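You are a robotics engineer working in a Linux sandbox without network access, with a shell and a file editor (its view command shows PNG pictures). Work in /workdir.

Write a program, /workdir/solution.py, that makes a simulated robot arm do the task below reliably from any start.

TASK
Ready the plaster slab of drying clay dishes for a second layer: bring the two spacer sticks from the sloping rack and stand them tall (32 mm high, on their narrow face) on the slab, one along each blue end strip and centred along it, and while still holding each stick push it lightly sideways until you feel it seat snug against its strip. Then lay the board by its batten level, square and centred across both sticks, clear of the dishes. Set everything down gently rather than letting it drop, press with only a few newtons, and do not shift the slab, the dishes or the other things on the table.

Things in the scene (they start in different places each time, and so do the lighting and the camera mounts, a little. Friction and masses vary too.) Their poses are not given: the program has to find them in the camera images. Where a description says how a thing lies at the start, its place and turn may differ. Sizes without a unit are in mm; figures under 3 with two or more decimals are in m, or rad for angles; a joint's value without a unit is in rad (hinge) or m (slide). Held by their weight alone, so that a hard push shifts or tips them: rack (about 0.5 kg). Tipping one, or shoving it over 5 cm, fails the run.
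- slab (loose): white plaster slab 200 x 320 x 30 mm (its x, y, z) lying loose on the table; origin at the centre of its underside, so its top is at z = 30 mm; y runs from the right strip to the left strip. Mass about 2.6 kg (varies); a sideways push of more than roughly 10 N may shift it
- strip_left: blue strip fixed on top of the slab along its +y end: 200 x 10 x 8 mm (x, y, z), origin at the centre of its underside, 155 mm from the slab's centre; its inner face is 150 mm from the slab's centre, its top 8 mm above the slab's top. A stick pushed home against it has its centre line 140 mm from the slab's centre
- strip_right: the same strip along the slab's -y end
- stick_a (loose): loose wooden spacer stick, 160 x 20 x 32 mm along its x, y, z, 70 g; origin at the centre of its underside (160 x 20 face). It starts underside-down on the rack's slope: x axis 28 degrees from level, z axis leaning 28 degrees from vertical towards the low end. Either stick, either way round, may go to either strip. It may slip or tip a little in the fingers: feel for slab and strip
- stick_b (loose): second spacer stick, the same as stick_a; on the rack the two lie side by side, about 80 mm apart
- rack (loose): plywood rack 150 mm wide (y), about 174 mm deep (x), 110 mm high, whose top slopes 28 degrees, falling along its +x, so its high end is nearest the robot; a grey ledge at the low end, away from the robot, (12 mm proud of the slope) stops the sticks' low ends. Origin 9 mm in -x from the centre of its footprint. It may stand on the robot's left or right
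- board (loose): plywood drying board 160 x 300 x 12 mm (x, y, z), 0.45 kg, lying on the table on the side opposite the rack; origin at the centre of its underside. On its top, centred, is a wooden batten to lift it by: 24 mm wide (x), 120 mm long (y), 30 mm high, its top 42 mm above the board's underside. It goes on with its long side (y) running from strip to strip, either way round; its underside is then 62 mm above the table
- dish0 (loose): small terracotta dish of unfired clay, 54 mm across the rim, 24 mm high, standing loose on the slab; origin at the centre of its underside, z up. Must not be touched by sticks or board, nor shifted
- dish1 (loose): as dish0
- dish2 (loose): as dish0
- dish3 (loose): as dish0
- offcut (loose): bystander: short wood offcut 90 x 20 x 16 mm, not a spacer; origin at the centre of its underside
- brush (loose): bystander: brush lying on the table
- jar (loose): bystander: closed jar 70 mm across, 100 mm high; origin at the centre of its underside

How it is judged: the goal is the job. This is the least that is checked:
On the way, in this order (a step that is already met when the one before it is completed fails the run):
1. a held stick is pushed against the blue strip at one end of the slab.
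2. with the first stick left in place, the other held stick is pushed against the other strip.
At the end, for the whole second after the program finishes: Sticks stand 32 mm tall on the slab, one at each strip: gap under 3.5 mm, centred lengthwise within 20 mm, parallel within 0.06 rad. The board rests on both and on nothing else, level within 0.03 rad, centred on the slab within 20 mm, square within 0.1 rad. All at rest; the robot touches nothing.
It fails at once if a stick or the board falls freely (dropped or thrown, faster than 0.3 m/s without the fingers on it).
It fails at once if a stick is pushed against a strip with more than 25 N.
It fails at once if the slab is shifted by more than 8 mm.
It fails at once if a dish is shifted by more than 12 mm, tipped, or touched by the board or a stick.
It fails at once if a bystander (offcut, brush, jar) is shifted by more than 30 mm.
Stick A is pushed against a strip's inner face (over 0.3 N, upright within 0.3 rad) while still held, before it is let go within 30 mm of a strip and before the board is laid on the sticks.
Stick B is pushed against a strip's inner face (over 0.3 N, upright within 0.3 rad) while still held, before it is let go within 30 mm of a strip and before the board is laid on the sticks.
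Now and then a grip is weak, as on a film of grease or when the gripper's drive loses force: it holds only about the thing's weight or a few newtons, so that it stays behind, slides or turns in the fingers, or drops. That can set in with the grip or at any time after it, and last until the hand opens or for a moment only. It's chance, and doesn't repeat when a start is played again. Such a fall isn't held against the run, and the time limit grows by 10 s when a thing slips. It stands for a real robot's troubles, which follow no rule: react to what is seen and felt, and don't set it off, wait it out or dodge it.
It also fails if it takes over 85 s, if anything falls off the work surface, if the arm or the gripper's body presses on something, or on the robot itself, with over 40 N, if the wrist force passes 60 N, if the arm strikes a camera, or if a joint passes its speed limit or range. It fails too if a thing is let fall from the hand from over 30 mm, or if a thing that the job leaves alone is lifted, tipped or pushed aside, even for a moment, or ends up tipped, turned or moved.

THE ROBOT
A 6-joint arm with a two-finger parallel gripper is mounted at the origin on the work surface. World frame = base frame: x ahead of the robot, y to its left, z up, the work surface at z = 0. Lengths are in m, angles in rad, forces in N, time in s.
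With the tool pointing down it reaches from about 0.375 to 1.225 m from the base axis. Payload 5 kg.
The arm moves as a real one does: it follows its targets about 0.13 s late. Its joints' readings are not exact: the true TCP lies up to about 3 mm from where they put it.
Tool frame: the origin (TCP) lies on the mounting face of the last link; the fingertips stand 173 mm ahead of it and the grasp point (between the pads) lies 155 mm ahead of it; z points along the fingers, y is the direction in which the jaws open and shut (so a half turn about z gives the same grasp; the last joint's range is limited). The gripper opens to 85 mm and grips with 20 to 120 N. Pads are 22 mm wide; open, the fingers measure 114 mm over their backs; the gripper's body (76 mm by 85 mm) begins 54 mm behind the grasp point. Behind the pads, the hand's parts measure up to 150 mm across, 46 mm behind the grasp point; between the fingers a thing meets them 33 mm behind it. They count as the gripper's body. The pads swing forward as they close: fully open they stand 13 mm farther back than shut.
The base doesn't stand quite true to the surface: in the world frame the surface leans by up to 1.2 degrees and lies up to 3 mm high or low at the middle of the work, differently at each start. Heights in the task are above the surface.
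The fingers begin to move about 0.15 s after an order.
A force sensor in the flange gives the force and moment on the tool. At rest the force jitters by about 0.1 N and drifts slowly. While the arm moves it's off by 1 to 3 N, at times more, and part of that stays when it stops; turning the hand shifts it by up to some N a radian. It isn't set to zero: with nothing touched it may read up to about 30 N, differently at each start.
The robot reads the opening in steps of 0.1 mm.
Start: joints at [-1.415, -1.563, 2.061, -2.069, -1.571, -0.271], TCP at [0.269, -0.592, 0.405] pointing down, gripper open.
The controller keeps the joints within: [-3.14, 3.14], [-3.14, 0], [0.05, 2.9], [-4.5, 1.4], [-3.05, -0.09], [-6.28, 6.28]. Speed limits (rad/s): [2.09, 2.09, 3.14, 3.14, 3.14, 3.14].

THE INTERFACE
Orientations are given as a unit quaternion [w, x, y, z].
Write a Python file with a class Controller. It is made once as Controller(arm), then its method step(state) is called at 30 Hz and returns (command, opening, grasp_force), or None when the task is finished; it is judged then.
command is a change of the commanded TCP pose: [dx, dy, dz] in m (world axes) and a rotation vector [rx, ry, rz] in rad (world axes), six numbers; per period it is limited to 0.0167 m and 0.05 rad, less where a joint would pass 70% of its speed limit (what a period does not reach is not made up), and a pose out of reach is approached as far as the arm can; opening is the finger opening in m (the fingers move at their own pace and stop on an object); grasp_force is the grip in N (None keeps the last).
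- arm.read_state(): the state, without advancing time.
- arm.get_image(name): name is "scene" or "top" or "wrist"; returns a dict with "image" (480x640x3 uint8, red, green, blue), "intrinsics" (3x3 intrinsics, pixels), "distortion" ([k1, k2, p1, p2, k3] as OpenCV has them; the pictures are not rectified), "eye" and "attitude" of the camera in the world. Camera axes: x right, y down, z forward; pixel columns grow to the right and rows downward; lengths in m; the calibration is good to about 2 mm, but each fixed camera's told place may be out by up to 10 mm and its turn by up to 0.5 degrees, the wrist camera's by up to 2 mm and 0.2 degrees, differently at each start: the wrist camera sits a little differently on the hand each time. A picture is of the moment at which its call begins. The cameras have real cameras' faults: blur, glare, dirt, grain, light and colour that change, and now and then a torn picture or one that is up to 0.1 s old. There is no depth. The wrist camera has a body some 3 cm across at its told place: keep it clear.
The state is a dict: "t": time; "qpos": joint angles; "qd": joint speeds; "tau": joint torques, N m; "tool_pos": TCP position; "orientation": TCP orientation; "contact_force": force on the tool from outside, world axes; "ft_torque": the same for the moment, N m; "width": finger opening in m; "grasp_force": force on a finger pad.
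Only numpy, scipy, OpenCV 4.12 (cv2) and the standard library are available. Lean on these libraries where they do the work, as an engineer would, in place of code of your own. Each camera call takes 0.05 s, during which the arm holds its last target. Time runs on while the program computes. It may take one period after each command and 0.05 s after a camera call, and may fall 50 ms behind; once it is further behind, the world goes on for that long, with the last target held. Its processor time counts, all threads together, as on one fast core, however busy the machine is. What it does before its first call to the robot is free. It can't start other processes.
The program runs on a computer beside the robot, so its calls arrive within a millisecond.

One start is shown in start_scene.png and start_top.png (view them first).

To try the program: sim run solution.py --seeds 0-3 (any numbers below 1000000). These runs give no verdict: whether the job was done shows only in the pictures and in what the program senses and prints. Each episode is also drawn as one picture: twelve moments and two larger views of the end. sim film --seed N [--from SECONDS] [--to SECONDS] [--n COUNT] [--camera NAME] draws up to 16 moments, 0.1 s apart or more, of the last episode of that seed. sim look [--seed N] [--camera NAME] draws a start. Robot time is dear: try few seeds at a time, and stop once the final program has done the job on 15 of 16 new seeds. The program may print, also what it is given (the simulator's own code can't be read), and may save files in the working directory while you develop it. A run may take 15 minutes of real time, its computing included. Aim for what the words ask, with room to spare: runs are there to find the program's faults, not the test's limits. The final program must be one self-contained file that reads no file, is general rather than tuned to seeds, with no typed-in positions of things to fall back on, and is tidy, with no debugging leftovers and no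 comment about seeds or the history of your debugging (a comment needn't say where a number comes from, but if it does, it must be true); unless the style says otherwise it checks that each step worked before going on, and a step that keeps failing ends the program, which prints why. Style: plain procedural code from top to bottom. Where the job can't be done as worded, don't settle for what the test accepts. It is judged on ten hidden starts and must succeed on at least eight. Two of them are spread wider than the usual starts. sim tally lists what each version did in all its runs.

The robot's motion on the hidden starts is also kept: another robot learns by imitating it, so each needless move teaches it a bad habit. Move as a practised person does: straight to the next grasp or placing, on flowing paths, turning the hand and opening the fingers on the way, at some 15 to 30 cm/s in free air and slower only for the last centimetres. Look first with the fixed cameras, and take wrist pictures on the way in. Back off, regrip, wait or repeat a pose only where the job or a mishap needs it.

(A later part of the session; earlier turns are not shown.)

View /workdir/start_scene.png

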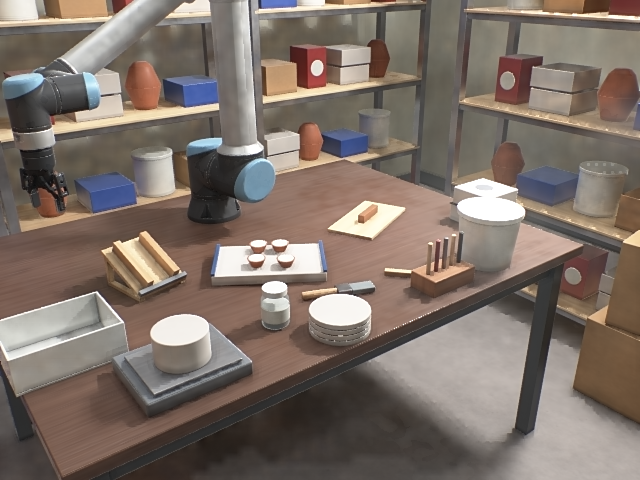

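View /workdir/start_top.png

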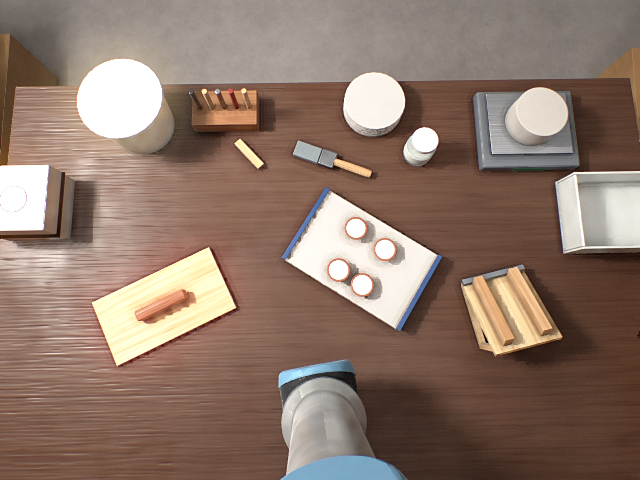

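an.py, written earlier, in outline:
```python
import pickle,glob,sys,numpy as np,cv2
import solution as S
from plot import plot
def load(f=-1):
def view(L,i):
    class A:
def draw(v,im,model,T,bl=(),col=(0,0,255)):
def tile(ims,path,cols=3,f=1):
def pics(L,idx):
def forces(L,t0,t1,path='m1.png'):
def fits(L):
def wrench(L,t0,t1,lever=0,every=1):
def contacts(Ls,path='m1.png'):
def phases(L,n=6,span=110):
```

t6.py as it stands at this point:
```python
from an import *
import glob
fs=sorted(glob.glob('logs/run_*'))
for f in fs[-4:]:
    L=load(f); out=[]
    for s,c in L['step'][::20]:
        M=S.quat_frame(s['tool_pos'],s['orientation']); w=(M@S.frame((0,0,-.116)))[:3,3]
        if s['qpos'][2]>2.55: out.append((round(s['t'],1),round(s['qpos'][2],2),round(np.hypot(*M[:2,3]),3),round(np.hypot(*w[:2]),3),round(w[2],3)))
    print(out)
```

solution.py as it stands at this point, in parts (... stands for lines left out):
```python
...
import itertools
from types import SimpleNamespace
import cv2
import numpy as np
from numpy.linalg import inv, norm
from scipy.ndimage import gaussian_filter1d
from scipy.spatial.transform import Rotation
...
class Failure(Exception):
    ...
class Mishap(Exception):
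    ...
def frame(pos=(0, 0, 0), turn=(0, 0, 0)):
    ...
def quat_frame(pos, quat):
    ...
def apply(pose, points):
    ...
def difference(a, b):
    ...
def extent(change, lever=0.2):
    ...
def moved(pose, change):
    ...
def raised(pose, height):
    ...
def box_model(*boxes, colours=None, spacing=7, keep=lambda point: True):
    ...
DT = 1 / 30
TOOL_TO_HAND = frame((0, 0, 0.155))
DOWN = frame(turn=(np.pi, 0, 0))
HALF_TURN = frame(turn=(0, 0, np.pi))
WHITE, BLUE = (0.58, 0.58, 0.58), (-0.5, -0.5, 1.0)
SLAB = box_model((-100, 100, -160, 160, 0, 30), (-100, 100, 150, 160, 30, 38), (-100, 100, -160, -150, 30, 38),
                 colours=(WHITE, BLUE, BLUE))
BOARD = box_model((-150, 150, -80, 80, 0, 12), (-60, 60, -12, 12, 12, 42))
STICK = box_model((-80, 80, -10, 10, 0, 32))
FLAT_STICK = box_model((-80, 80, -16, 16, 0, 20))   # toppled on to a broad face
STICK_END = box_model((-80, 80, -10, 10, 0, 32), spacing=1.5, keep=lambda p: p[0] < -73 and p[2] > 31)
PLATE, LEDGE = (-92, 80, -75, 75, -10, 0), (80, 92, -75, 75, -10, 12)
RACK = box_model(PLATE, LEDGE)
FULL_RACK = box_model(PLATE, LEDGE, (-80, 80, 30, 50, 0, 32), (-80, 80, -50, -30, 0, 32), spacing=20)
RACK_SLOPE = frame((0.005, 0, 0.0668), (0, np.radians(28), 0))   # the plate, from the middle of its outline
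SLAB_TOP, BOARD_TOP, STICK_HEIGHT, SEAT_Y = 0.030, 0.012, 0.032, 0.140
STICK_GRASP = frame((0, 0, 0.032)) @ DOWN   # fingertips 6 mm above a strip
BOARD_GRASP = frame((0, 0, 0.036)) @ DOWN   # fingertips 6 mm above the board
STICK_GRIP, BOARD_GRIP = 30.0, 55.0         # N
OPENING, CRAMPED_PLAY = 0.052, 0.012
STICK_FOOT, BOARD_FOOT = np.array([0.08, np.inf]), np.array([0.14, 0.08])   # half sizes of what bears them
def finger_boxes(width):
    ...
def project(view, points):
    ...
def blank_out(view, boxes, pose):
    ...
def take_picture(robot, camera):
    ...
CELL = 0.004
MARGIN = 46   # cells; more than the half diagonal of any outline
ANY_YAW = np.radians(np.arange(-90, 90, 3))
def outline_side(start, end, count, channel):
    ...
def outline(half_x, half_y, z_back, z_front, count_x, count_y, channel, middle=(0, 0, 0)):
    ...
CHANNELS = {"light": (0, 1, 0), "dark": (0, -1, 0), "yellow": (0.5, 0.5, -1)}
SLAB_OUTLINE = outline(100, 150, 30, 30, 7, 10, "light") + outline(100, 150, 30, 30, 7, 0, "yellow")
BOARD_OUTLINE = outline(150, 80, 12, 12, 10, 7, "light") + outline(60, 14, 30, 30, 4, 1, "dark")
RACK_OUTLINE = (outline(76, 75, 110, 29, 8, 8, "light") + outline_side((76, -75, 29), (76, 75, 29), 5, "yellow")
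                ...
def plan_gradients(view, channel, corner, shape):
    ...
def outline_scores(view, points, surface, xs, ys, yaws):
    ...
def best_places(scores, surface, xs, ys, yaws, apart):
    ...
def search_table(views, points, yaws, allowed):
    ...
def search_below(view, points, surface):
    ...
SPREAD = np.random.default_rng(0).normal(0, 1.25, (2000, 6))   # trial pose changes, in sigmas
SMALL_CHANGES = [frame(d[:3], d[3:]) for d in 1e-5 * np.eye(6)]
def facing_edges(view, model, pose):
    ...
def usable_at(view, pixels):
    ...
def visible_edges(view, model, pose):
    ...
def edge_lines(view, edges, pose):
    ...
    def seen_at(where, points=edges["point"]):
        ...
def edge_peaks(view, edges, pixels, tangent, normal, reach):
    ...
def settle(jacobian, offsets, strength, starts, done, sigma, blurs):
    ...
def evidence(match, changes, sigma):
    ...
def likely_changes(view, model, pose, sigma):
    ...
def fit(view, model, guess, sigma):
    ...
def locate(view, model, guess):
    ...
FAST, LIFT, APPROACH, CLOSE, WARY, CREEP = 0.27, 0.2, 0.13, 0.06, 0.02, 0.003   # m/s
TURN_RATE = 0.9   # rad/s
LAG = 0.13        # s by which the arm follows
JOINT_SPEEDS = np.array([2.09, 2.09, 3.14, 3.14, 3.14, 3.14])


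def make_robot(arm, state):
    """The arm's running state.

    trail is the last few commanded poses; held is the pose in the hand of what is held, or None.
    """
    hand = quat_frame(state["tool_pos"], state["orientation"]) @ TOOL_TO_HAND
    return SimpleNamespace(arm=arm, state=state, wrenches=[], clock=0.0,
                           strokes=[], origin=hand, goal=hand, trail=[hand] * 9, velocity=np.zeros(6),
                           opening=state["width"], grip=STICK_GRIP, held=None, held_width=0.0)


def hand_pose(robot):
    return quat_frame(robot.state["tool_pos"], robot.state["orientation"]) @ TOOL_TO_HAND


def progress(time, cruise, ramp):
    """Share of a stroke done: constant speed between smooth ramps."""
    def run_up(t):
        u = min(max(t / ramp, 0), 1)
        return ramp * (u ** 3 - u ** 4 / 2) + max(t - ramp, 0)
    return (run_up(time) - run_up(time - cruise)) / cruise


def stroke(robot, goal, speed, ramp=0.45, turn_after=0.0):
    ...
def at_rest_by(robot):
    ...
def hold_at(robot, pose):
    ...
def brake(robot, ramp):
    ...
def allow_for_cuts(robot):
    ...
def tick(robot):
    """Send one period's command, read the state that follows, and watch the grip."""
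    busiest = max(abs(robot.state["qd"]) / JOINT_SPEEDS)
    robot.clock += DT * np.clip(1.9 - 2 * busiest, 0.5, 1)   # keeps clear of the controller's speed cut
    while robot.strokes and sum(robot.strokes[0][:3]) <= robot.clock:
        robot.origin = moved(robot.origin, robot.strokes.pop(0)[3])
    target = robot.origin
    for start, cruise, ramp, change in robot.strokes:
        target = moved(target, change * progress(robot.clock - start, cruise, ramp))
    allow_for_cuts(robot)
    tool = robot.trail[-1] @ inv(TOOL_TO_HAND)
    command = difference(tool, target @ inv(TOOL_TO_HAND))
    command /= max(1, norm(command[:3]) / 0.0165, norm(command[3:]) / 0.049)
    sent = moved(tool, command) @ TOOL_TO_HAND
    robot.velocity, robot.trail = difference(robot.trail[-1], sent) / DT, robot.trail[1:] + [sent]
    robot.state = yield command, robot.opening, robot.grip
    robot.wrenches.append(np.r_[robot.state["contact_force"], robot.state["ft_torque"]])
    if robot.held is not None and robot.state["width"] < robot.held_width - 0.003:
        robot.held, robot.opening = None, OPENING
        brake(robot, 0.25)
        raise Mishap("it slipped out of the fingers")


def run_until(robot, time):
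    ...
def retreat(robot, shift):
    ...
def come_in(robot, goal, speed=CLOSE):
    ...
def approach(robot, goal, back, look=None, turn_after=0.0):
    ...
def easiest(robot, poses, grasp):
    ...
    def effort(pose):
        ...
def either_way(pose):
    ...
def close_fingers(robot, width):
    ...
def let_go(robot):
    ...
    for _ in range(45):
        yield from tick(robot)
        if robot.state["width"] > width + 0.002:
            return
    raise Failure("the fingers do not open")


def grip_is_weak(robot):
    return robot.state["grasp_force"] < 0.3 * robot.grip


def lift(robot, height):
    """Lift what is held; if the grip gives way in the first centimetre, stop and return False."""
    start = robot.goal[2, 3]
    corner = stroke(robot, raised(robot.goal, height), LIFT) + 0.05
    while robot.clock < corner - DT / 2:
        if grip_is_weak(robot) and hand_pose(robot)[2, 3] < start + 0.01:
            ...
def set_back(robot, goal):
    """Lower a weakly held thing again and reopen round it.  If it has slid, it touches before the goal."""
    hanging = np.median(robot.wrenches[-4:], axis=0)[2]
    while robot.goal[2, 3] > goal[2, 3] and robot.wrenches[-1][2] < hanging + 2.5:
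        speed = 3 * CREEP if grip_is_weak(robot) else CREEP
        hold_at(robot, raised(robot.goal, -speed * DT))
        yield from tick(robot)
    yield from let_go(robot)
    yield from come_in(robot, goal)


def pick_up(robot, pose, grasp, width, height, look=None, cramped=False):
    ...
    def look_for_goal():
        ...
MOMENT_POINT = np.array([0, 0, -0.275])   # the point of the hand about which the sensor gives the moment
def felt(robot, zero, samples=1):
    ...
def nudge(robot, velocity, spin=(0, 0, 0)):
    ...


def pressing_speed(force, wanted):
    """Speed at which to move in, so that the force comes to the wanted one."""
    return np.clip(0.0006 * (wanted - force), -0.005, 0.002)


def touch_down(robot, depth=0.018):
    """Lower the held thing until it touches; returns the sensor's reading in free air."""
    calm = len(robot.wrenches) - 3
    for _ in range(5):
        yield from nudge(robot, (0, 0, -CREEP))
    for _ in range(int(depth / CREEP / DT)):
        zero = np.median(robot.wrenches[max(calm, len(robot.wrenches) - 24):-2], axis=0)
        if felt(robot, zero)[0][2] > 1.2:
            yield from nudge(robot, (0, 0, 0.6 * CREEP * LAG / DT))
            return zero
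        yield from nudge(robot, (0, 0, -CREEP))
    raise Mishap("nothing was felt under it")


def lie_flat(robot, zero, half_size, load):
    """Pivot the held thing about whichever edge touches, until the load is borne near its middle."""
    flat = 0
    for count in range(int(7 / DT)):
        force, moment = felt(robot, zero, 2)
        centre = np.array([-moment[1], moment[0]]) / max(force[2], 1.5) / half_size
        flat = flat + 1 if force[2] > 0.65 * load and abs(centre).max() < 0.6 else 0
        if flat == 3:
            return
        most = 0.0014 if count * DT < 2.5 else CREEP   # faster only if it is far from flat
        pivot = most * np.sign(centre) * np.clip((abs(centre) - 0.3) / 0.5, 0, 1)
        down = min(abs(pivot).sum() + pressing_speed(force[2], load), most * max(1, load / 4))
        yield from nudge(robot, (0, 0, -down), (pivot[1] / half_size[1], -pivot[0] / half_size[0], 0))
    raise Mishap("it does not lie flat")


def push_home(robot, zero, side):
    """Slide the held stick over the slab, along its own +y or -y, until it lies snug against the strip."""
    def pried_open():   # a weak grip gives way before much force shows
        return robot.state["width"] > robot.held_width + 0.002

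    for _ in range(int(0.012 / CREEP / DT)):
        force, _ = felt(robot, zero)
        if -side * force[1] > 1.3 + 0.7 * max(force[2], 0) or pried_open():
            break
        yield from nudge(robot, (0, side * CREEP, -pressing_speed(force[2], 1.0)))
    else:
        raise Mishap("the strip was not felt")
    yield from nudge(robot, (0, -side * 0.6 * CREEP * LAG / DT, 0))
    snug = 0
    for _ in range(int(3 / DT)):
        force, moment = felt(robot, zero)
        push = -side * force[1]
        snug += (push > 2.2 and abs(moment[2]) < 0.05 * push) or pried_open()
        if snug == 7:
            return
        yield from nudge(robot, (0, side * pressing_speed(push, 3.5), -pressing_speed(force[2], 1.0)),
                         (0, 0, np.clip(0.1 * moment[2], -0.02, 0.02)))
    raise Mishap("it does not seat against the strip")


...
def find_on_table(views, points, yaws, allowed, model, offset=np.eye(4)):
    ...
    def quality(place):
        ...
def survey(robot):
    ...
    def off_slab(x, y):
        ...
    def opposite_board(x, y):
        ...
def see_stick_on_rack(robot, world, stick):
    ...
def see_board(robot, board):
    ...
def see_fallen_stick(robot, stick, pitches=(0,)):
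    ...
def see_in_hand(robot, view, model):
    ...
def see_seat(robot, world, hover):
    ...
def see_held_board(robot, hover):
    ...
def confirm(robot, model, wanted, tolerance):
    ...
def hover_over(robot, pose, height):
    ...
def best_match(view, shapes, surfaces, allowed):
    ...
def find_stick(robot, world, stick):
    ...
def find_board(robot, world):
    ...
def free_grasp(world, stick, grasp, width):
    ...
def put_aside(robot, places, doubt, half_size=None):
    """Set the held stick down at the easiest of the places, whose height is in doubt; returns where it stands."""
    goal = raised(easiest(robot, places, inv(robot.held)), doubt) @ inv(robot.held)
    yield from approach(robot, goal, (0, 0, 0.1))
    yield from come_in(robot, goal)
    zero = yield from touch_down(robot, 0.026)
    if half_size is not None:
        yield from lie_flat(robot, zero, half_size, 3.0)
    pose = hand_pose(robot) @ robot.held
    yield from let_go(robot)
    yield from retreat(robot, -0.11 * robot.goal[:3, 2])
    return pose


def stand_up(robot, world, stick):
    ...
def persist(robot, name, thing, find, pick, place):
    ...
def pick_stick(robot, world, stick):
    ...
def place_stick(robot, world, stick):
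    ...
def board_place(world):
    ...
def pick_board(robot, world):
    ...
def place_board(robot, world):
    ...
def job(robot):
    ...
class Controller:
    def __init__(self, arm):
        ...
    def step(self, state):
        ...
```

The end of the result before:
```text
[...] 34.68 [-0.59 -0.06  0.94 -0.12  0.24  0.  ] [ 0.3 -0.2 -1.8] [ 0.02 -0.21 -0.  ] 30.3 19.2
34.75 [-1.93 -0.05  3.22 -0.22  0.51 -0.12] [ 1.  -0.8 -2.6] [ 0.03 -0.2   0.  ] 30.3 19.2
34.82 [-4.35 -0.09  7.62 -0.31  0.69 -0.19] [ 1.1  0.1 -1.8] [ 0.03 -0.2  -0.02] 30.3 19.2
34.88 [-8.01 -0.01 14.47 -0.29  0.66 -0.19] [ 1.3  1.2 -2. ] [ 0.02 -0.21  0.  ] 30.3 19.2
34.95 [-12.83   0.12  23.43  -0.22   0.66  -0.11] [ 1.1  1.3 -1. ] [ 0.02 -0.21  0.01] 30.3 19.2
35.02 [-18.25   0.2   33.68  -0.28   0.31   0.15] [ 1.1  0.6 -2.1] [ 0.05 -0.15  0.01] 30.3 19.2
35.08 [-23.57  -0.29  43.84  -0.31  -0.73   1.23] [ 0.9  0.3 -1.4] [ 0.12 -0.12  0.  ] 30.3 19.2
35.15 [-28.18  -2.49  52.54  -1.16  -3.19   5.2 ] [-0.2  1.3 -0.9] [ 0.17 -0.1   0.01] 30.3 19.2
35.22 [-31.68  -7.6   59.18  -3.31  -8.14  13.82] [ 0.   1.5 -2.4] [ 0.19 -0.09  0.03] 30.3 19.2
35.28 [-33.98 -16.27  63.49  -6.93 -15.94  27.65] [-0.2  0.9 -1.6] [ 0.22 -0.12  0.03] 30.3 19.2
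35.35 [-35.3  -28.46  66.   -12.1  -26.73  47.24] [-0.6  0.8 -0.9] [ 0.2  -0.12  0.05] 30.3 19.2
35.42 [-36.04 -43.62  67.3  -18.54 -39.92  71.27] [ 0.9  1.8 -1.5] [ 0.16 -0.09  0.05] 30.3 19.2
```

```bash
cd /workdir && python3 - <<'E'
from an import *
L=load(-1); forces(L,5,30); fits(L)
idx=[i for i,s in enumerate(L['shot']) if 7<s[1]['t']<30]
tile(pics(L,idx[:9]),'m2.png')
wrench(L,10.4,20.4,lever=.307,every=5)
E
```

View /workdir/m1.png

View /workdir/m2.png

```text
2 5.03 RACK      q=0.87 pos [454.9 449.2  68.6] d [ 0.8 -0.8  2.4] [0.    0.    0.009]
2 5.03 RACK      q=0.87 pos [454.8 449.2  68.5] d [-0. -0. -0.] [0.002 0.001 0.   ]
2 5.03 STICK_END q=0.92 pos [455.4 403.3  68.2] d [ 0.2 -5.9  0. ] [0. 0. 0.]
3 5.22 RACK      q=0.86 pos [454.6 449.4  68.1] d [-0.   0.2 -0.5] [-0.     0.001 -0.001]
3 5.22 RACK      q=0.87 pos [454.5 449.4  68. ] d [-0.  -0.  -0.1] [0.001 0.003 0.   ]
3 5.22 STICK_END q=0.95 pos [455.  403.5  67.6] d [ 0.2 -0.1  0. ] [0. 0. 0.]
4 10.00 STICK     q=0.86 pos [ 649.2 -182.3  142.5] d [ 0.2  2.  -0.4] [-0.001  0.004 -0.003]
4 10.00 SLAB      q=0.87 pos [ 548.6 -126.5   -4.1] d [-2.5  2.3 -4.1] [-0.   -0.   -0.02]
4 10.00 SLAB      q=0.87 pos [ 548.7 -126.5   -3.9] d [0.  0.  0.2] [-0.002 -0.002  0.   ]
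5 10.18 STICK     q=0.85 pos [ 651.  -189.   125.4] d [ 0.2  1.9 -0.6] [-0.001  0.003 -0.002]
5 10.18 SLAB      q=0.90 pos [ 548.4 -126.6   -3.9] d [-0.2  0.1  0. ] [-0. -0.  0.]
5 10.18 SLAB      q=0.90 pos [ 548.4 -126.5   -3.7] d [0.  0.  0.2] [-0.002 -0.002  0.   ]
6 21.20 STICK     q=0.60 pos [ 644.9 -187.5  139.3] d [ 0.5  2.3 -0.1] [-0.001  0.     0.   ]
6 21.20 STICK     q=0.87 pos [ 645.1 -188.   129.8] d [ 0.2  1.9 -9.7] [-0.001  0.02   0.   ]
6 21.20 SLAB      q=0.91 pos [ 548.4 -126.5   -4.3] d [-0.   0.1 -0.6] [-0. -0.  0.]
6 21.20 SLAB      q=0.91 pos [ 548.4 -126.5   -4.1] d [ 0.  -0.   0.2] [-0.002 -0.001  0.   ]
7 21.38 STICK     q=0.85 pos [ 646.2 -189.9  117. ] d [ 1.   0.  -0.4] [-0.     0.001 -0.   ]
7 21.38 SLAB      q=0.91 pos [ 548.5 -126.5   -3.7] d [ 0.  -0.1  0.3] [-0. -0. -0.]
7 21.38 SLAB      q=0.91 pos [ 548.5 -126.5   -3.6] d [0.  0.  0.2] [-0.001 -0.001  0.   ]
8 27.77 STICK     q=0.91 pos [ 655.1 -218.3   25.4] d [-1.4 -0.8 -2. ] [ 0.    -0.     0.001]
9 30.95 RACK      q=0.89 pos [454.9 449.6  69.3] d [-0.3  0.2  1.3] [-0.001 -0.001  0.   ]
9 30.95 RACK      q=0.90 pos [454.9 449.7  69.3] d [-0.   0.1 -0. ] [-0.004 -0.003  0.001]
9 30.95 STICK_END q=0.82 pos [454.7 489.1  69.4] d [ 0.2 -0.6  0. ] [0. 0. 0.]
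10 31.13 RACK      q=0.89 pos [454.5 449.7  68.1] d [ 0.2  0.1 -1.3] [ 0.001  0.001 -0.   ]
10 31.13 RACK      q=0.90 pos [454.5 449.6  68.1] d [-0.  -0.1  0. ] [ 0.005  0.006 -0.001]
10 31.13 STICK_END q=0.91 pos [453.9 489.5  68.7] d [-0.5  0.5  0. ] [-0.  0. -0.]
11 37.32 STICK     q=0.86 pos [468.6 -34.7 142.3] d [0.3 1.9 0.4] [-0.001  0.    -0.001]
11 37.32 SLAB      q=0.86 pos [ 547.2 -126.2   -7.2] d [-0.6  1.2 -3.6] [ 0.    -0.    -0.002]
11 37.32 SLAB      q=0.82 pos [ 547.2 -126.2   -7.1] d [0.  0.  0.1] [ 0.005 -0.002 -0.   ]
12 37.50 STICK     q=0.87 pos [465.3 -38.  126.2] d [1.1 1.9 0.5] [-0.001  0.001 -0.   ]
12 37.50 SLAB      q=0.90 pos [ 547.3 -126.4   -6.5] d [-0.  -0.2  0.6] [ 0.    -0.     0.001]
12 37.50 SLAB      q=0.90 pos [ 547.3 -126.3   -6.1] d [ 0.  -0.   0.4] [ 0.005 -0.002 -0.   ]
13 41.12 STICK     q=0.92 pos [441.1 -37.3  27.6] d [-0.1 -1.3  3.3] [ 0.    -0.     0.001]
14 42.87 BOARD     q=0.69 pos [ 370.3 -374.    -8.2] d [-1.7 -4.  -8.2] [-0.001 -0.001 -0.001]
14 42.87 BOARD     q=0.66 pos [ 370.3 -374.1   -8.2] d [-0. -0. -0.] [-0.002 -0.001  0.   ]
15 43.05 BOARD     q=0.65 pos [ 377.  -377.2   -0.2] d [ 6.7 -3.2  8. ] [-0.001  0.     0.001]
15 43.05 BOARD     q=0.71 pos [ 376.7 -377.2   -0.3] d [-0.2 -0.  -0.1] [-0.004 -0.     0.001]
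16 43.23 BOARD     q=0.72 pos [ 376.9 -377.2   -1. ] d [ 0.2  0.1 -0.8] [0.    0.001 0.   ]
16 43.23 BOARD     q=0.69 pos [ 370.5 -374.1   -9.6] d [-6.4  3.1 -8.6] [-0.01  -0.001  0.001]
17 46.52 BOARD     q=0.65 pos [ 502.2 -191.   113.1] d [-0.4  3.1 -0.9] [ 0.     0.013 -0.001]
17 46.52 BOARD     q=0.66 pos [ 501.2 -192.3  109.8] d [-0.7  1.5 -4.1] [ 0.     0.014 -0.002]
18 46.70 BOARD     q=0.64 pos [ 524.8 -160.   114.4] d [-0.5  3.2 -0.9] [-0.001  0.013 -0.003]
18 46.70 BOARD     q=0.68 pos [ 523.7 -161.2  111.2] d [-0.8  1.5 -4.2] [ 0.     0.013 -0.002]
19 51.22 BOARD     q=0.74 pos [ 553.9 -125.8   59.2] d [ 2.3  4.5 -0.4] [ 0.002  0.002 -0.003]
10.40 [-0. -0.  0.  0.  0.  0.] [-0.4  0.8 -0.3] [-0.26 -0.14 -0.  ] 30.3 19.2
10.57 [ -5.66  -2.34 -21.79  -1.38  -1.78  -9.44] [ 0.7 -0.1 -0.4] [0.04 0.23 0.02] 30.3 19.2
10.73 [ -8.95  -5.23 -39.68  -2.28  -2.88 -11.58] [ 0.4 -0.7 -0.5] [ 0.2   0.14 -0.  ] 30.3 19.2
10.90 [-10.83  -7.57 -52.18  -2.44  -2.94 -11.68] [ 0.1 -0.3 -0.6] [ 0.12  0.05 -0.  ] 24.2 19.5
11.07 [-12.23  -9.54 -62.01  -2.64  -3.01 -11.66] [ 0.2  0.2 -0.5] [-0.05  0.07 -0.  ] 8.0 19.8
11.23 [-13.27 -10.89 -69.34  -2.51  -2.94 -11.69] [ 0.3 -0.5  0.3] [0.16 0.07 0.01] 8.0 19.8
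11.40 [-13.66 -11.4  -72.11  -2.54  -2.98 -11.6 ] [-0.3 -0.9 -0.5] [ 0.28 -0.1   0.01] 8.0 19.8
11.57 [-13.75 -11.54 -72.69  -2.63  -2.96 -11.68] [-0.1 -0.7 -0.2] [ 0.22 -0.02 -0.  ] 8.0 19.8
11.73 [-13.69 -11.6  -73.11  -2.81  -3.06 -11.65] [-0.3 -0.9 -0.2] [ 0.29 -0.08 -0.01] 8.0 19.8
11.90 [-13.69 -11.55 -73.68  -2.67  -2.99 -11.58] [-0.4 -0.7  0.1] [ 0.22 -0.13 -0.01] 8.0 19.8
12.07 [-13.71 -11.54 -74.18  -2.61  -3.05 -11.67] [-0.1 -0.3 -0.3] [ 0.11 -0.03  0.  ] 8.0 19.8
12.23 [-13.71 -11.55 -74.68  -2.69  -3.04 -11.7 ] [-0.2 -0.9  0. ] [ 0.29 -0.05  0.01] 8.0 19.8
12.40 [-13.68 -11.58 -75.16  -2.75  -3.03 -11.6 ] [-0.3 -0.5  0.2] [ 0.15 -0.1   0.01] 8.0 19.8
12.57 [-13.68 -11.59 -75.61  -2.81  -3.05 -11.74] [-0.1 -0.8  0.1] [ 0.27 -0.05 -0.  ] 8.0 19.8
12.73 [-13.67 -11.58 -76.18  -2.7   -3.09 -11.65] [-0.  -0.9 -0. ] [ 0.29 -0.03 -0.  ] 8.0 19.8
12.90 [-13.69 -11.6  -76.65  -2.77  -3.08 -11.68] [-0.2 -0.8 -0.2] [ 0.27 -0.06 -0.  ] 8.0 19.8
13.07 [-13.67 -11.56 -77.17  -2.66  -3.02 -11.63] [-0.1 -0.8 -0. ] [ 0.25 -0.03 -0.  ] 8.0 19.8
13.23 [-13.68 -11.62 -77.61  -2.86  -3.08 -11.67] [-0.  -0.6  1.6] [0.34 0.   0.  ] 8.1 19.8
13.40 [-13.67 -11.62 -77.68  -2.83  -3.02 -11.68] [-0.3 -0.1  1.4] [ 0.2  -0.08  0.  ] 8.0 19.8
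13.57 [-13.71 -11.6  -77.85  -2.78  -3.1  -11.71] [-0.3 -0.2  1.3] [ 0.23 -0.1  -0.  ] 8.0 19.8
13.73 [-13.67 -11.61 -77.97  -2.83  -3.09 -11.59] [-0.1 -0.1  1. ] [ 0.2  -0.03 -0.  ] 8.0 19.8
13.90 [-13.64 -11.64 -78.11  -2.88  -3.21 -11.67] [-0.2 -0.1  1. ] [ 0.2  -0.05 -0.01] 8.0 19.8
14.07 [-13.65 -11.63 -78.3   -2.86  -3.13 -11.64] [-0.1 -0.2  1.1] [ 0.24 -0.04 -0.  ] 8.0 19.8
14.23 [-13.64 -11.6  -78.49  -2.8   -3.14 -11.55] [-0.1 -0.1  1.3] [ 0.2  -0.03  0.  ] 8.0 19.8
14.40 [-13.71 -11.61 -78.66  -2.82  -3.07 -11.68] [-0.2 -0.1  0.9] [ 0.19 -0.05  0.  ] 8.0 19.8
14.57 [-13.67 -11.63 -78.83  -2.88  -3.07 -11.7 ] [-0.4 -0.   1. ] [ 0.17 -0.12 -0.  ] 8.0 19.8
14.73 [-13.69 -11.6  -79.02  -2.82  -3.11 -11.67] [-0.3 -0.2  1. ] [ 0.23 -0.09  0.01] 8.0 19.8
14.90 [-13.66 -11.63 -79.2   -2.81  -2.96 -11.65] [-0.1  0.   1. ] [ 0.18 -0.04  0.  ] 8.0 19.8
15.07 [-13.66 -11.61 -79.39  -2.82  -2.89 -11.67] [-0.1 -0.2  1. ] [ 0.23 -0.03  0.01] 8.0 19.8
15.23 [-13.66 -11.57 -79.61  -2.71  -2.62 -11.62] [-0.  -0.   1.2] [ 0.17 -0.    0.01] 8.0 19.8
15.40 [-13.63 -11.61 -79.73  -2.85  -2.14 -11.63] [-0.1  0.1  1.3] [ 0.17 -0.02  0.  ] 8.0 19.8
15.57 [-13.61 -11.65 -79.88  -2.89  -2.01 -11.57] [-0.2 -0.1  1.2] [ 0.21 -0.06  0.01] 8.0 19.8
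15.73 [-13.62 -11.58 -80.12  -2.75  -2.01 -11.6 ] [-0.2 -0.3  1. ] [ 0.26 -0.05 -0.01] 8.0 19.8
15.90 [-13.66 -11.65 -80.23  -2.84  -1.87 -11.68] [-0.1 -0.2  1. ] [ 0.23 -0.03  0.01] 8.0 19.8
16.07 [-13.66 -11.61 -80.54  -2.74  -1.68 -11.73] [-0.1  0.1  1.2] [ 0.15 -0.04 -0.01] 8.0 19.8
16.23 [-13.72 -11.68 -80.76  -2.88  -2.87 -11.75] [ 0.2 -0.2  1. ] [ 0.19  0.08 -0.01] 8.0 19.8
16.40 [-13.62 -11.6  -81.06  -2.79  -1.63 -11.59] [0.  0.3 1.1] [0.08 0.03 0.  ] 8.0 19.8
16.57 [-13.51 -11.64 -81.49  -2.8    2.07 -11.62] [-0.2  0.   1.1] [ 0.16 -0.05  0.  ] 8.0 19.8
16.73 [-13.52 -11.67 -81.85  -2.81   1.86 -11.67] [-0.1 -0.2  1.2] [ 0.19 -0.04 -0.  ] 8.0 19.8
16.90 [-13.59 -11.7  -82.12  -2.89  -0.03 -11.69] [-0.3 -0.6  1.2] [ 0.3  -0.12 -0.01] 8.0 19.8
17.07 [-13.58 -11.65 -82.39  -2.86  -1.14 -11.67] [ 0.1 -0.4  1.2] [0.25 0.02 0.  ] 8.0 19.8
17.23 [-13.62 -11.69 -82.59  -2.93  -1.83 -11.67] [-0.4 -0.5  1.1] [ 0.26 -0.13 -0.01] 8.0 19.8
17.40 [-13.63 -11.66 -82.81  -2.9   -1.83 -11.67] [-0.5 -0.1  1.3] [ 0.16 -0.14  0.01] 8.0 19.8
17.57 [-13.65 -11.63 -83.11  -2.79  -3.31 -11.66] [-0.3 -0.6  0.8] [ 0.3  -0.1   0.01] 8.0 19.8
17.73 [-13.72 -11.65 -83.43  -2.9   -5.89 -11.62] [ 0.1 -0.2  1. ] [0.19 0.01 0.  ] 8.0 19.8
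17.90 [-13.72 -11.62 -83.78  -2.83  -5.06 -11.71] [0.2 0.1 1. ] [ 0.12  0.06 -0.01] 8.0 19.8
18.07 [-13.7  -11.62 -84.07  -2.77  -3.88 -11.7 ] [-0.1  0.1  1.4] [0.13 0.01 0.  ] 8.0 19.8
18.23 [-13.63 -11.64 -84.36  -2.82  -2.15 -11.67] [-0.1 -0.1  1.4] [ 0.19 -0.01 -0.  ] 8.0 19.8
18.40 [-13.63 -11.62 -84.56  -2.78  -1.75 -11.69] [-0.2 -0.   1.3] [ 0.18 -0.06  0.  ] 8.0 19.8
18.57 [-13.61 -11.58 -84.76  -2.71  -1.33 -11.65] [-0.2  0.1  1.3] [ 0.17 -0.04 -0.  ] 8.0 19.8
18.73 [-13.54 -11.64 -85.03  -2.79   0.48 -11.71] [-0.1 -0.1  1.3] [ 0.18 -0.02  0.01] 8.0 19.8
18.90 [-13.5  -11.61 -85.31  -2.76   1.8  -11.65] [-0.1  0.2  1.4] [ 0.1  -0.01 -0.01] 8.0 19.8
19.07 [-13.48 -11.62 -85.46  -2.82   1.95 -11.64] [-0.1  0.1  1.2] [ 0.14 -0.03 -0.  ] 8.0 19.8
19.23 [-13.51 -11.65 -85.64  -2.83   2.02 -11.64] [-0.1 -0.   1.4] [ 0.17 -0.05 -0.  ] 8.0 19.8
19.40 [-13.52 -11.65 -85.81  -2.81   1.99 -11.71] [-0.  -0.   1.4] [ 0.16 -0.02  0.01] 8.0 19.8
19.57 [-13.48 -11.64 -85.97  -2.79   2.   -11.62] [0.  0.3 1.3] [ 0.08 -0.01  0.02] 8.0 19.8
19.73 [-13.47 -11.65 -86.26  -2.76   3.51 -11.68] [-0.2  0.1  1.4] [ 0.1  -0.04  0.01] 8.0 19.8
19.90 [-13.44 -11.63 -86.49  -2.72   4.12 -11.66] [0.  0.3 1.5] [0.07 0.01 0.  ] 8.0 19.8
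20.07 [-13.41 -11.66 -86.67  -2.75   4.8  -11.68] [-0.   0.3  1. ] [0.09 0.01 0.  ] 8.1 19.8
20.23 [-13.33 -11.59 -87.05  -2.67   7.61 -11.7 ] [-0.1  0.1  1.2] [ 0.17 -0.01  0.  ] 8.0 19.8
20.40 [-13.22 -11.38 -86.65  -2.34   8.83 -11.73] [ 0.5 -0.8 -1.1] [ 0.23  0.15 -0.01] 6.5 19.8
```

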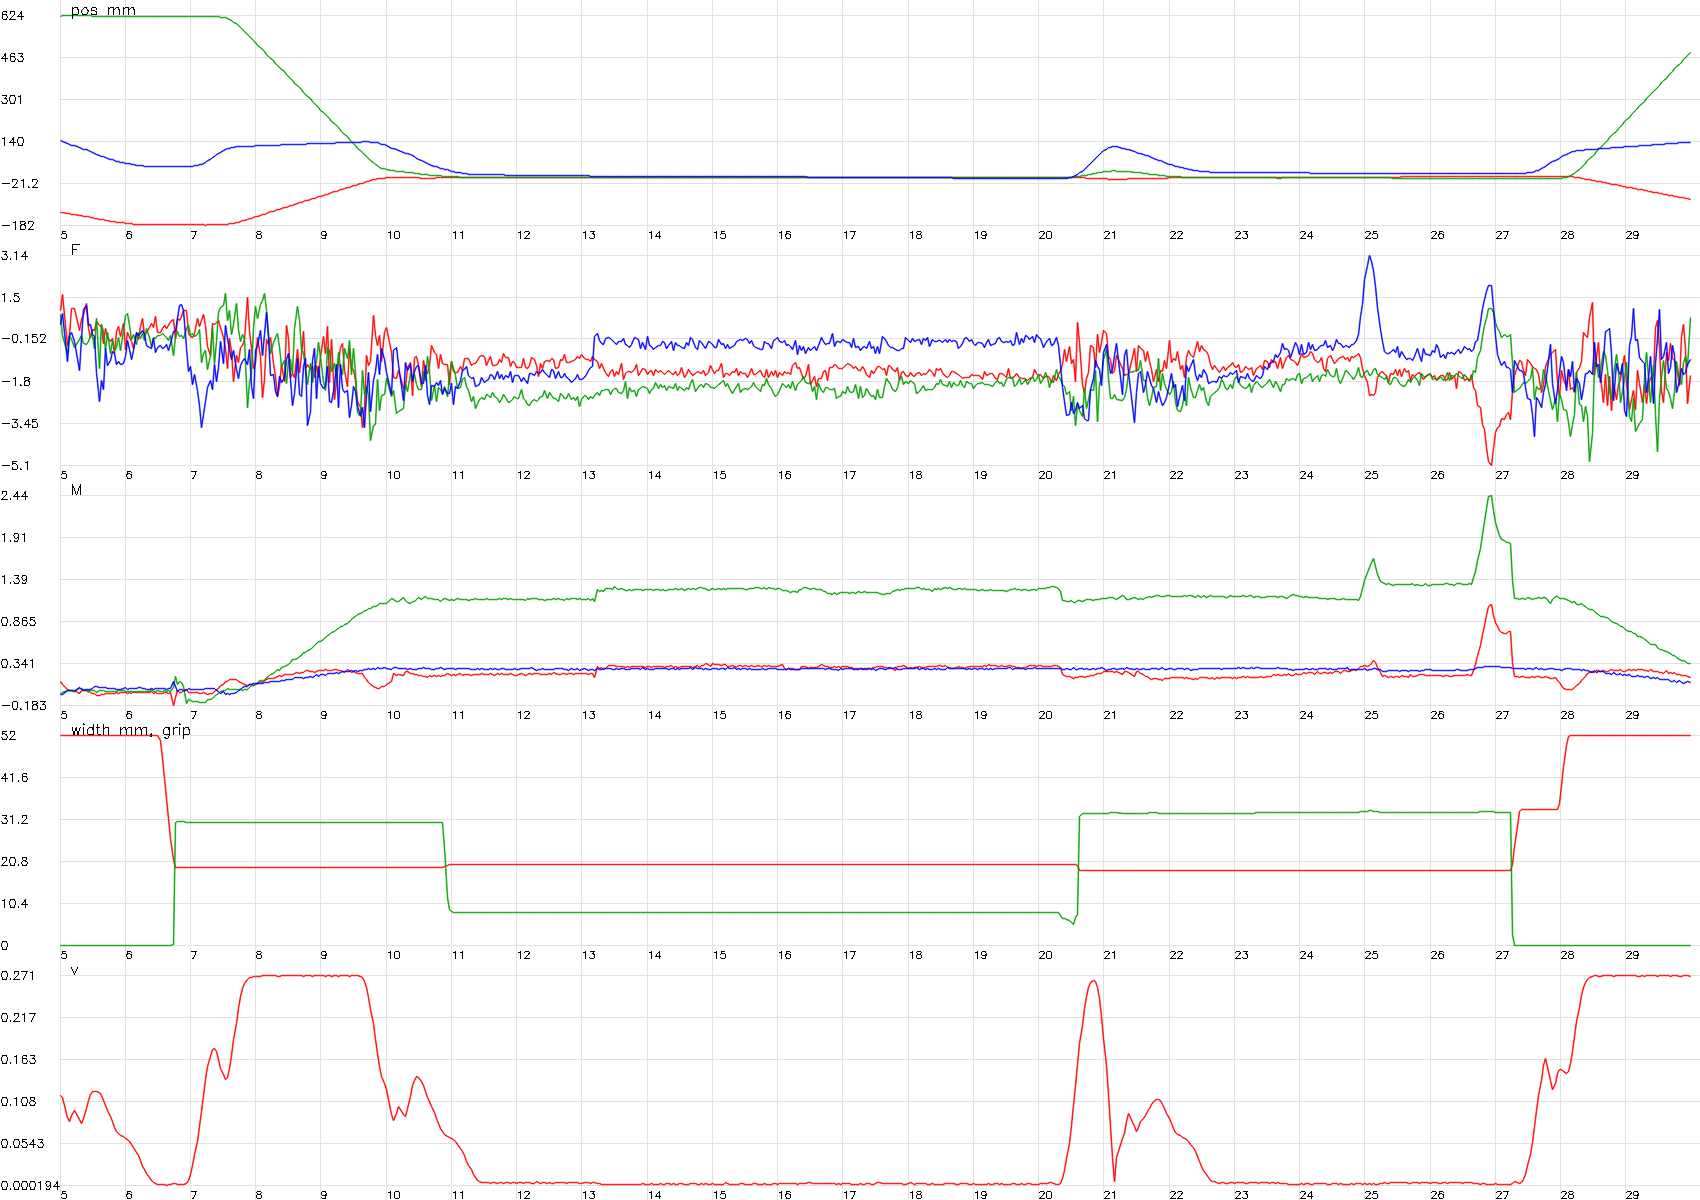

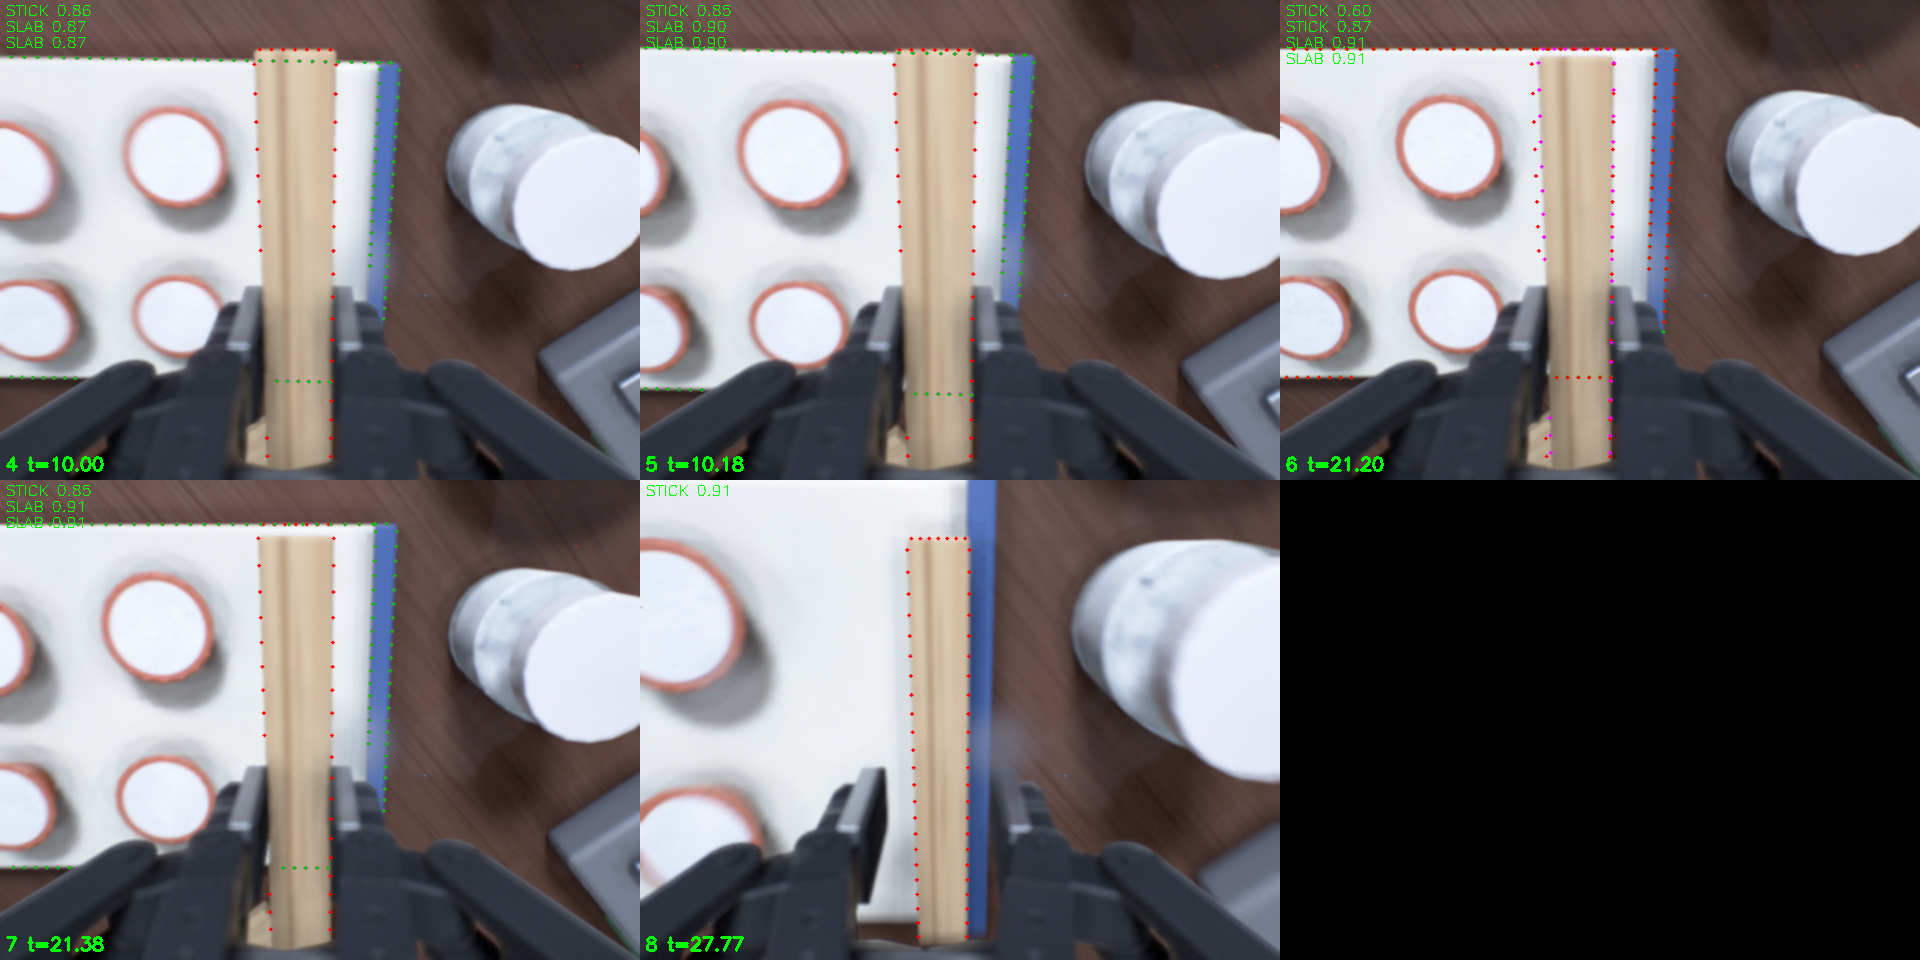

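```bash
cd /workdir && python3 - <<'E'
s=open('solution.py').read()
def rep(a,b):
    global s
    assert s.count(a)==1,a
    s=s.replace(a,b)
rep('''def grip_is_weak(robot):
    return robot.state["grasp_force"] < 0.3 * robot.grip


''','')
rep('''def progress(''','''def grip_is_weak(robot):
    return robot.state["grasp_force"] < 0.6 * robot.grip


def progress(''')
rep("held=None, held_width=0.0)","held=None, held_width=0.0, slackened=False)")
rep('''    trail is the last few commanded poses; held is the pose in the hand of what is held, or None.
''','''    trail is the last few commanded poses; held is the pose in the hand of what is held, or None;
    slackened tells whether the grip on it has been weak at any time.
''')
rep('''    if robot.held is not None and robot.state["width"] < robot.held_width - 0.003:
''','''    robot.slackened = robot.held is not None and (robot.slackened or grip_is_weak(robot))
    if robot.held is not None and robot.state["width"] < robot.held_width - 0.003:
''')
rep('''def touch_down(robot, depth=0.018):
    """Lower the held thing until it touches; returns the sensor's reading in free air."""
    calm''','''def touch_down(robot, hover, depth=0.018):
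    """Come in to hover and lower the held thing until it touches; returns the sensor's reading in free air."""
    slide = 0.01 if robot.slackened else 0.0   # by which it may hang lower than it is thought to
    yield from come_in(robot, raised(hover, slide))
    calm''')
rep("range(int(depth / CREEP / DT))","range(int((depth + slide) / CREEP / DT))")
rep("[0][2] > 1.2:","[0][2] > (0.9 if grip_is_weak(robot) else 1.2):")
rep('''    yield from come_in(robot, goal)
    zero = yield from touch_down(robot, 0.026)
''','''    zero = yield from touch_down(robot, goal, 0.026)
''')
assert s.count('''    yield from come_in(robot, goal)
    zero = yield from touch_down(robot)
''')==2
s=s.replace('''    yield from come_in(robot, goal)
    zero = yield from touch_down(robot)
''','''    zero = yield from touch_down(robot, goal)
''')
a=s.index('def lie_flat'); b=s.index('def push_home')
s=s[:a]+'''def lie_flat(robot, zero, half_size, load):
    """Pivot the held thing about whichever edge touches, until the load is borne near its middle.

    In a weak grip the load stays small: the thing lies flat and the fingers slide down it.
    """
    flat, sunk = 0, 0.0
    for count in range(int(7 / DT)):
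        force, moment = felt(robot, zero, 2)
        centre = np.array([-moment[1], moment[0]]) / max(force[2], 1.5) / half_size
        centred = abs(centre).max() < 0.6
        flat = flat + 1 if centred and force[2] > 0.65 * load else 0
        if flat == 3 or sunk > 0.001:
            return
        most = 0.0014 if count * DT < 2.5 else CREEP   # faster only if it is far from flat
        pivot = most * np.sign(centre) * np.clip((abs(centre) - 0.3) / 0.5, 0, 1)
        down = min(abs(pivot).sum() + pressing_speed(force[2], load), most * max(1, load / 4))
        sunk = sunk + down * DT if abs(centre).max() < 0.4 and force[2] > 0.2 * load else sunk / 2
        yield from nudge(robot, (0, 0, -down), (pivot[1] / half_size[1], -pivot[0] / half_size[0], 0))
    raise Mishap("it does not lie flat")


'''+s[b:]
s=s.replace('''        centred = abs(centre).max() < 0.6
        flat = flat + 1 if centred and force[2] > 0.65 * load else 0
''','''        flat = flat + 1 if abs(centre).max() < 0.6 and force[2] > 0.65 * load else 0
''')
open('solution.py','w').write(s)
E
cat > t11.py <<'E'
# replay the lie_flat criteria on logged wrenches
from an import *
import glob
for f in sorted(glob.glob('logs/run_*'))[-9:]:
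    L=load(f); st=[s for s,c in L['step']]; g=np.array([s['grasp_force'] for s in st]); w=np.array([s['width'] for s in st])
    T=[S.quat_frame(s['tool_pos'],s['orientation'])@S.TOOL_TO_HAND for s in st]; W=np.array([np.r_[s['contact_force'],s['ft_torque']] for s in st])
    cz=np.array([c[0][2] if c is not None else 0 for s,c in L['step']]); out=[]
    for i in range(30,len(st)-5):
        if cz[i]>1e-4 and cz[i]<3e-4 and abs(cz[i-1]+1e-4)<5e-6:
            board=w[i]>.022; held=np.linalg.inv(S.BOARD_GRASP if board else S.STICK_GRASP); hs=S.BOARD_FOOT if board else S.STICK_FOOT; load=6 if board else 3
            zero=np.median(W[i-23:i-1],0); flat=0;sunk=0;mx=0
            for k in range(i+1,min(i+212,len(st))):
                R=S.SimpleNamespace(wrenches=list(W[k-1:k+1]),state=st[k],held=held); F,M=S.felt(R,zero,2)
                c=np.array([-M[1],M[0]])/max(F[2],1.5)/hs
                flat=flat+1 if abs(c).max()<.6 and F[2]>.65*load else 0
                if flat==3 or sunk>.001: break
                sunk=sunk-cz[k] if abs(c).max()<.4 and F[2]>.2*load else sunk/2; mx=max(mx,sunk)
            out.append(('B' if board else 's',round(st[i]['t'],1),round((k-i)/30,1),'flat' if flat==3 else 'sunk' if sunk>.001 else 'none',round(mx*1e3,2),round(g[k])))
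    print(f[-12:],[tuple(map(str,o)) for o in out])
E
python3 t11.py
```

```text
490.5829.pkl [('B', '23.4', '6.7', 'none', '0.0', '0')]
Traceback (most recent call last):
  File "/workdir/t11.py", line 5, in <module>
    L=load(f); st=[s for s,c in L['step']]; g=np.array([s['grasp_force'] for s in st]); w=np.array([s['width'] for s in st])
TypeError: 'int' object is not callable
```

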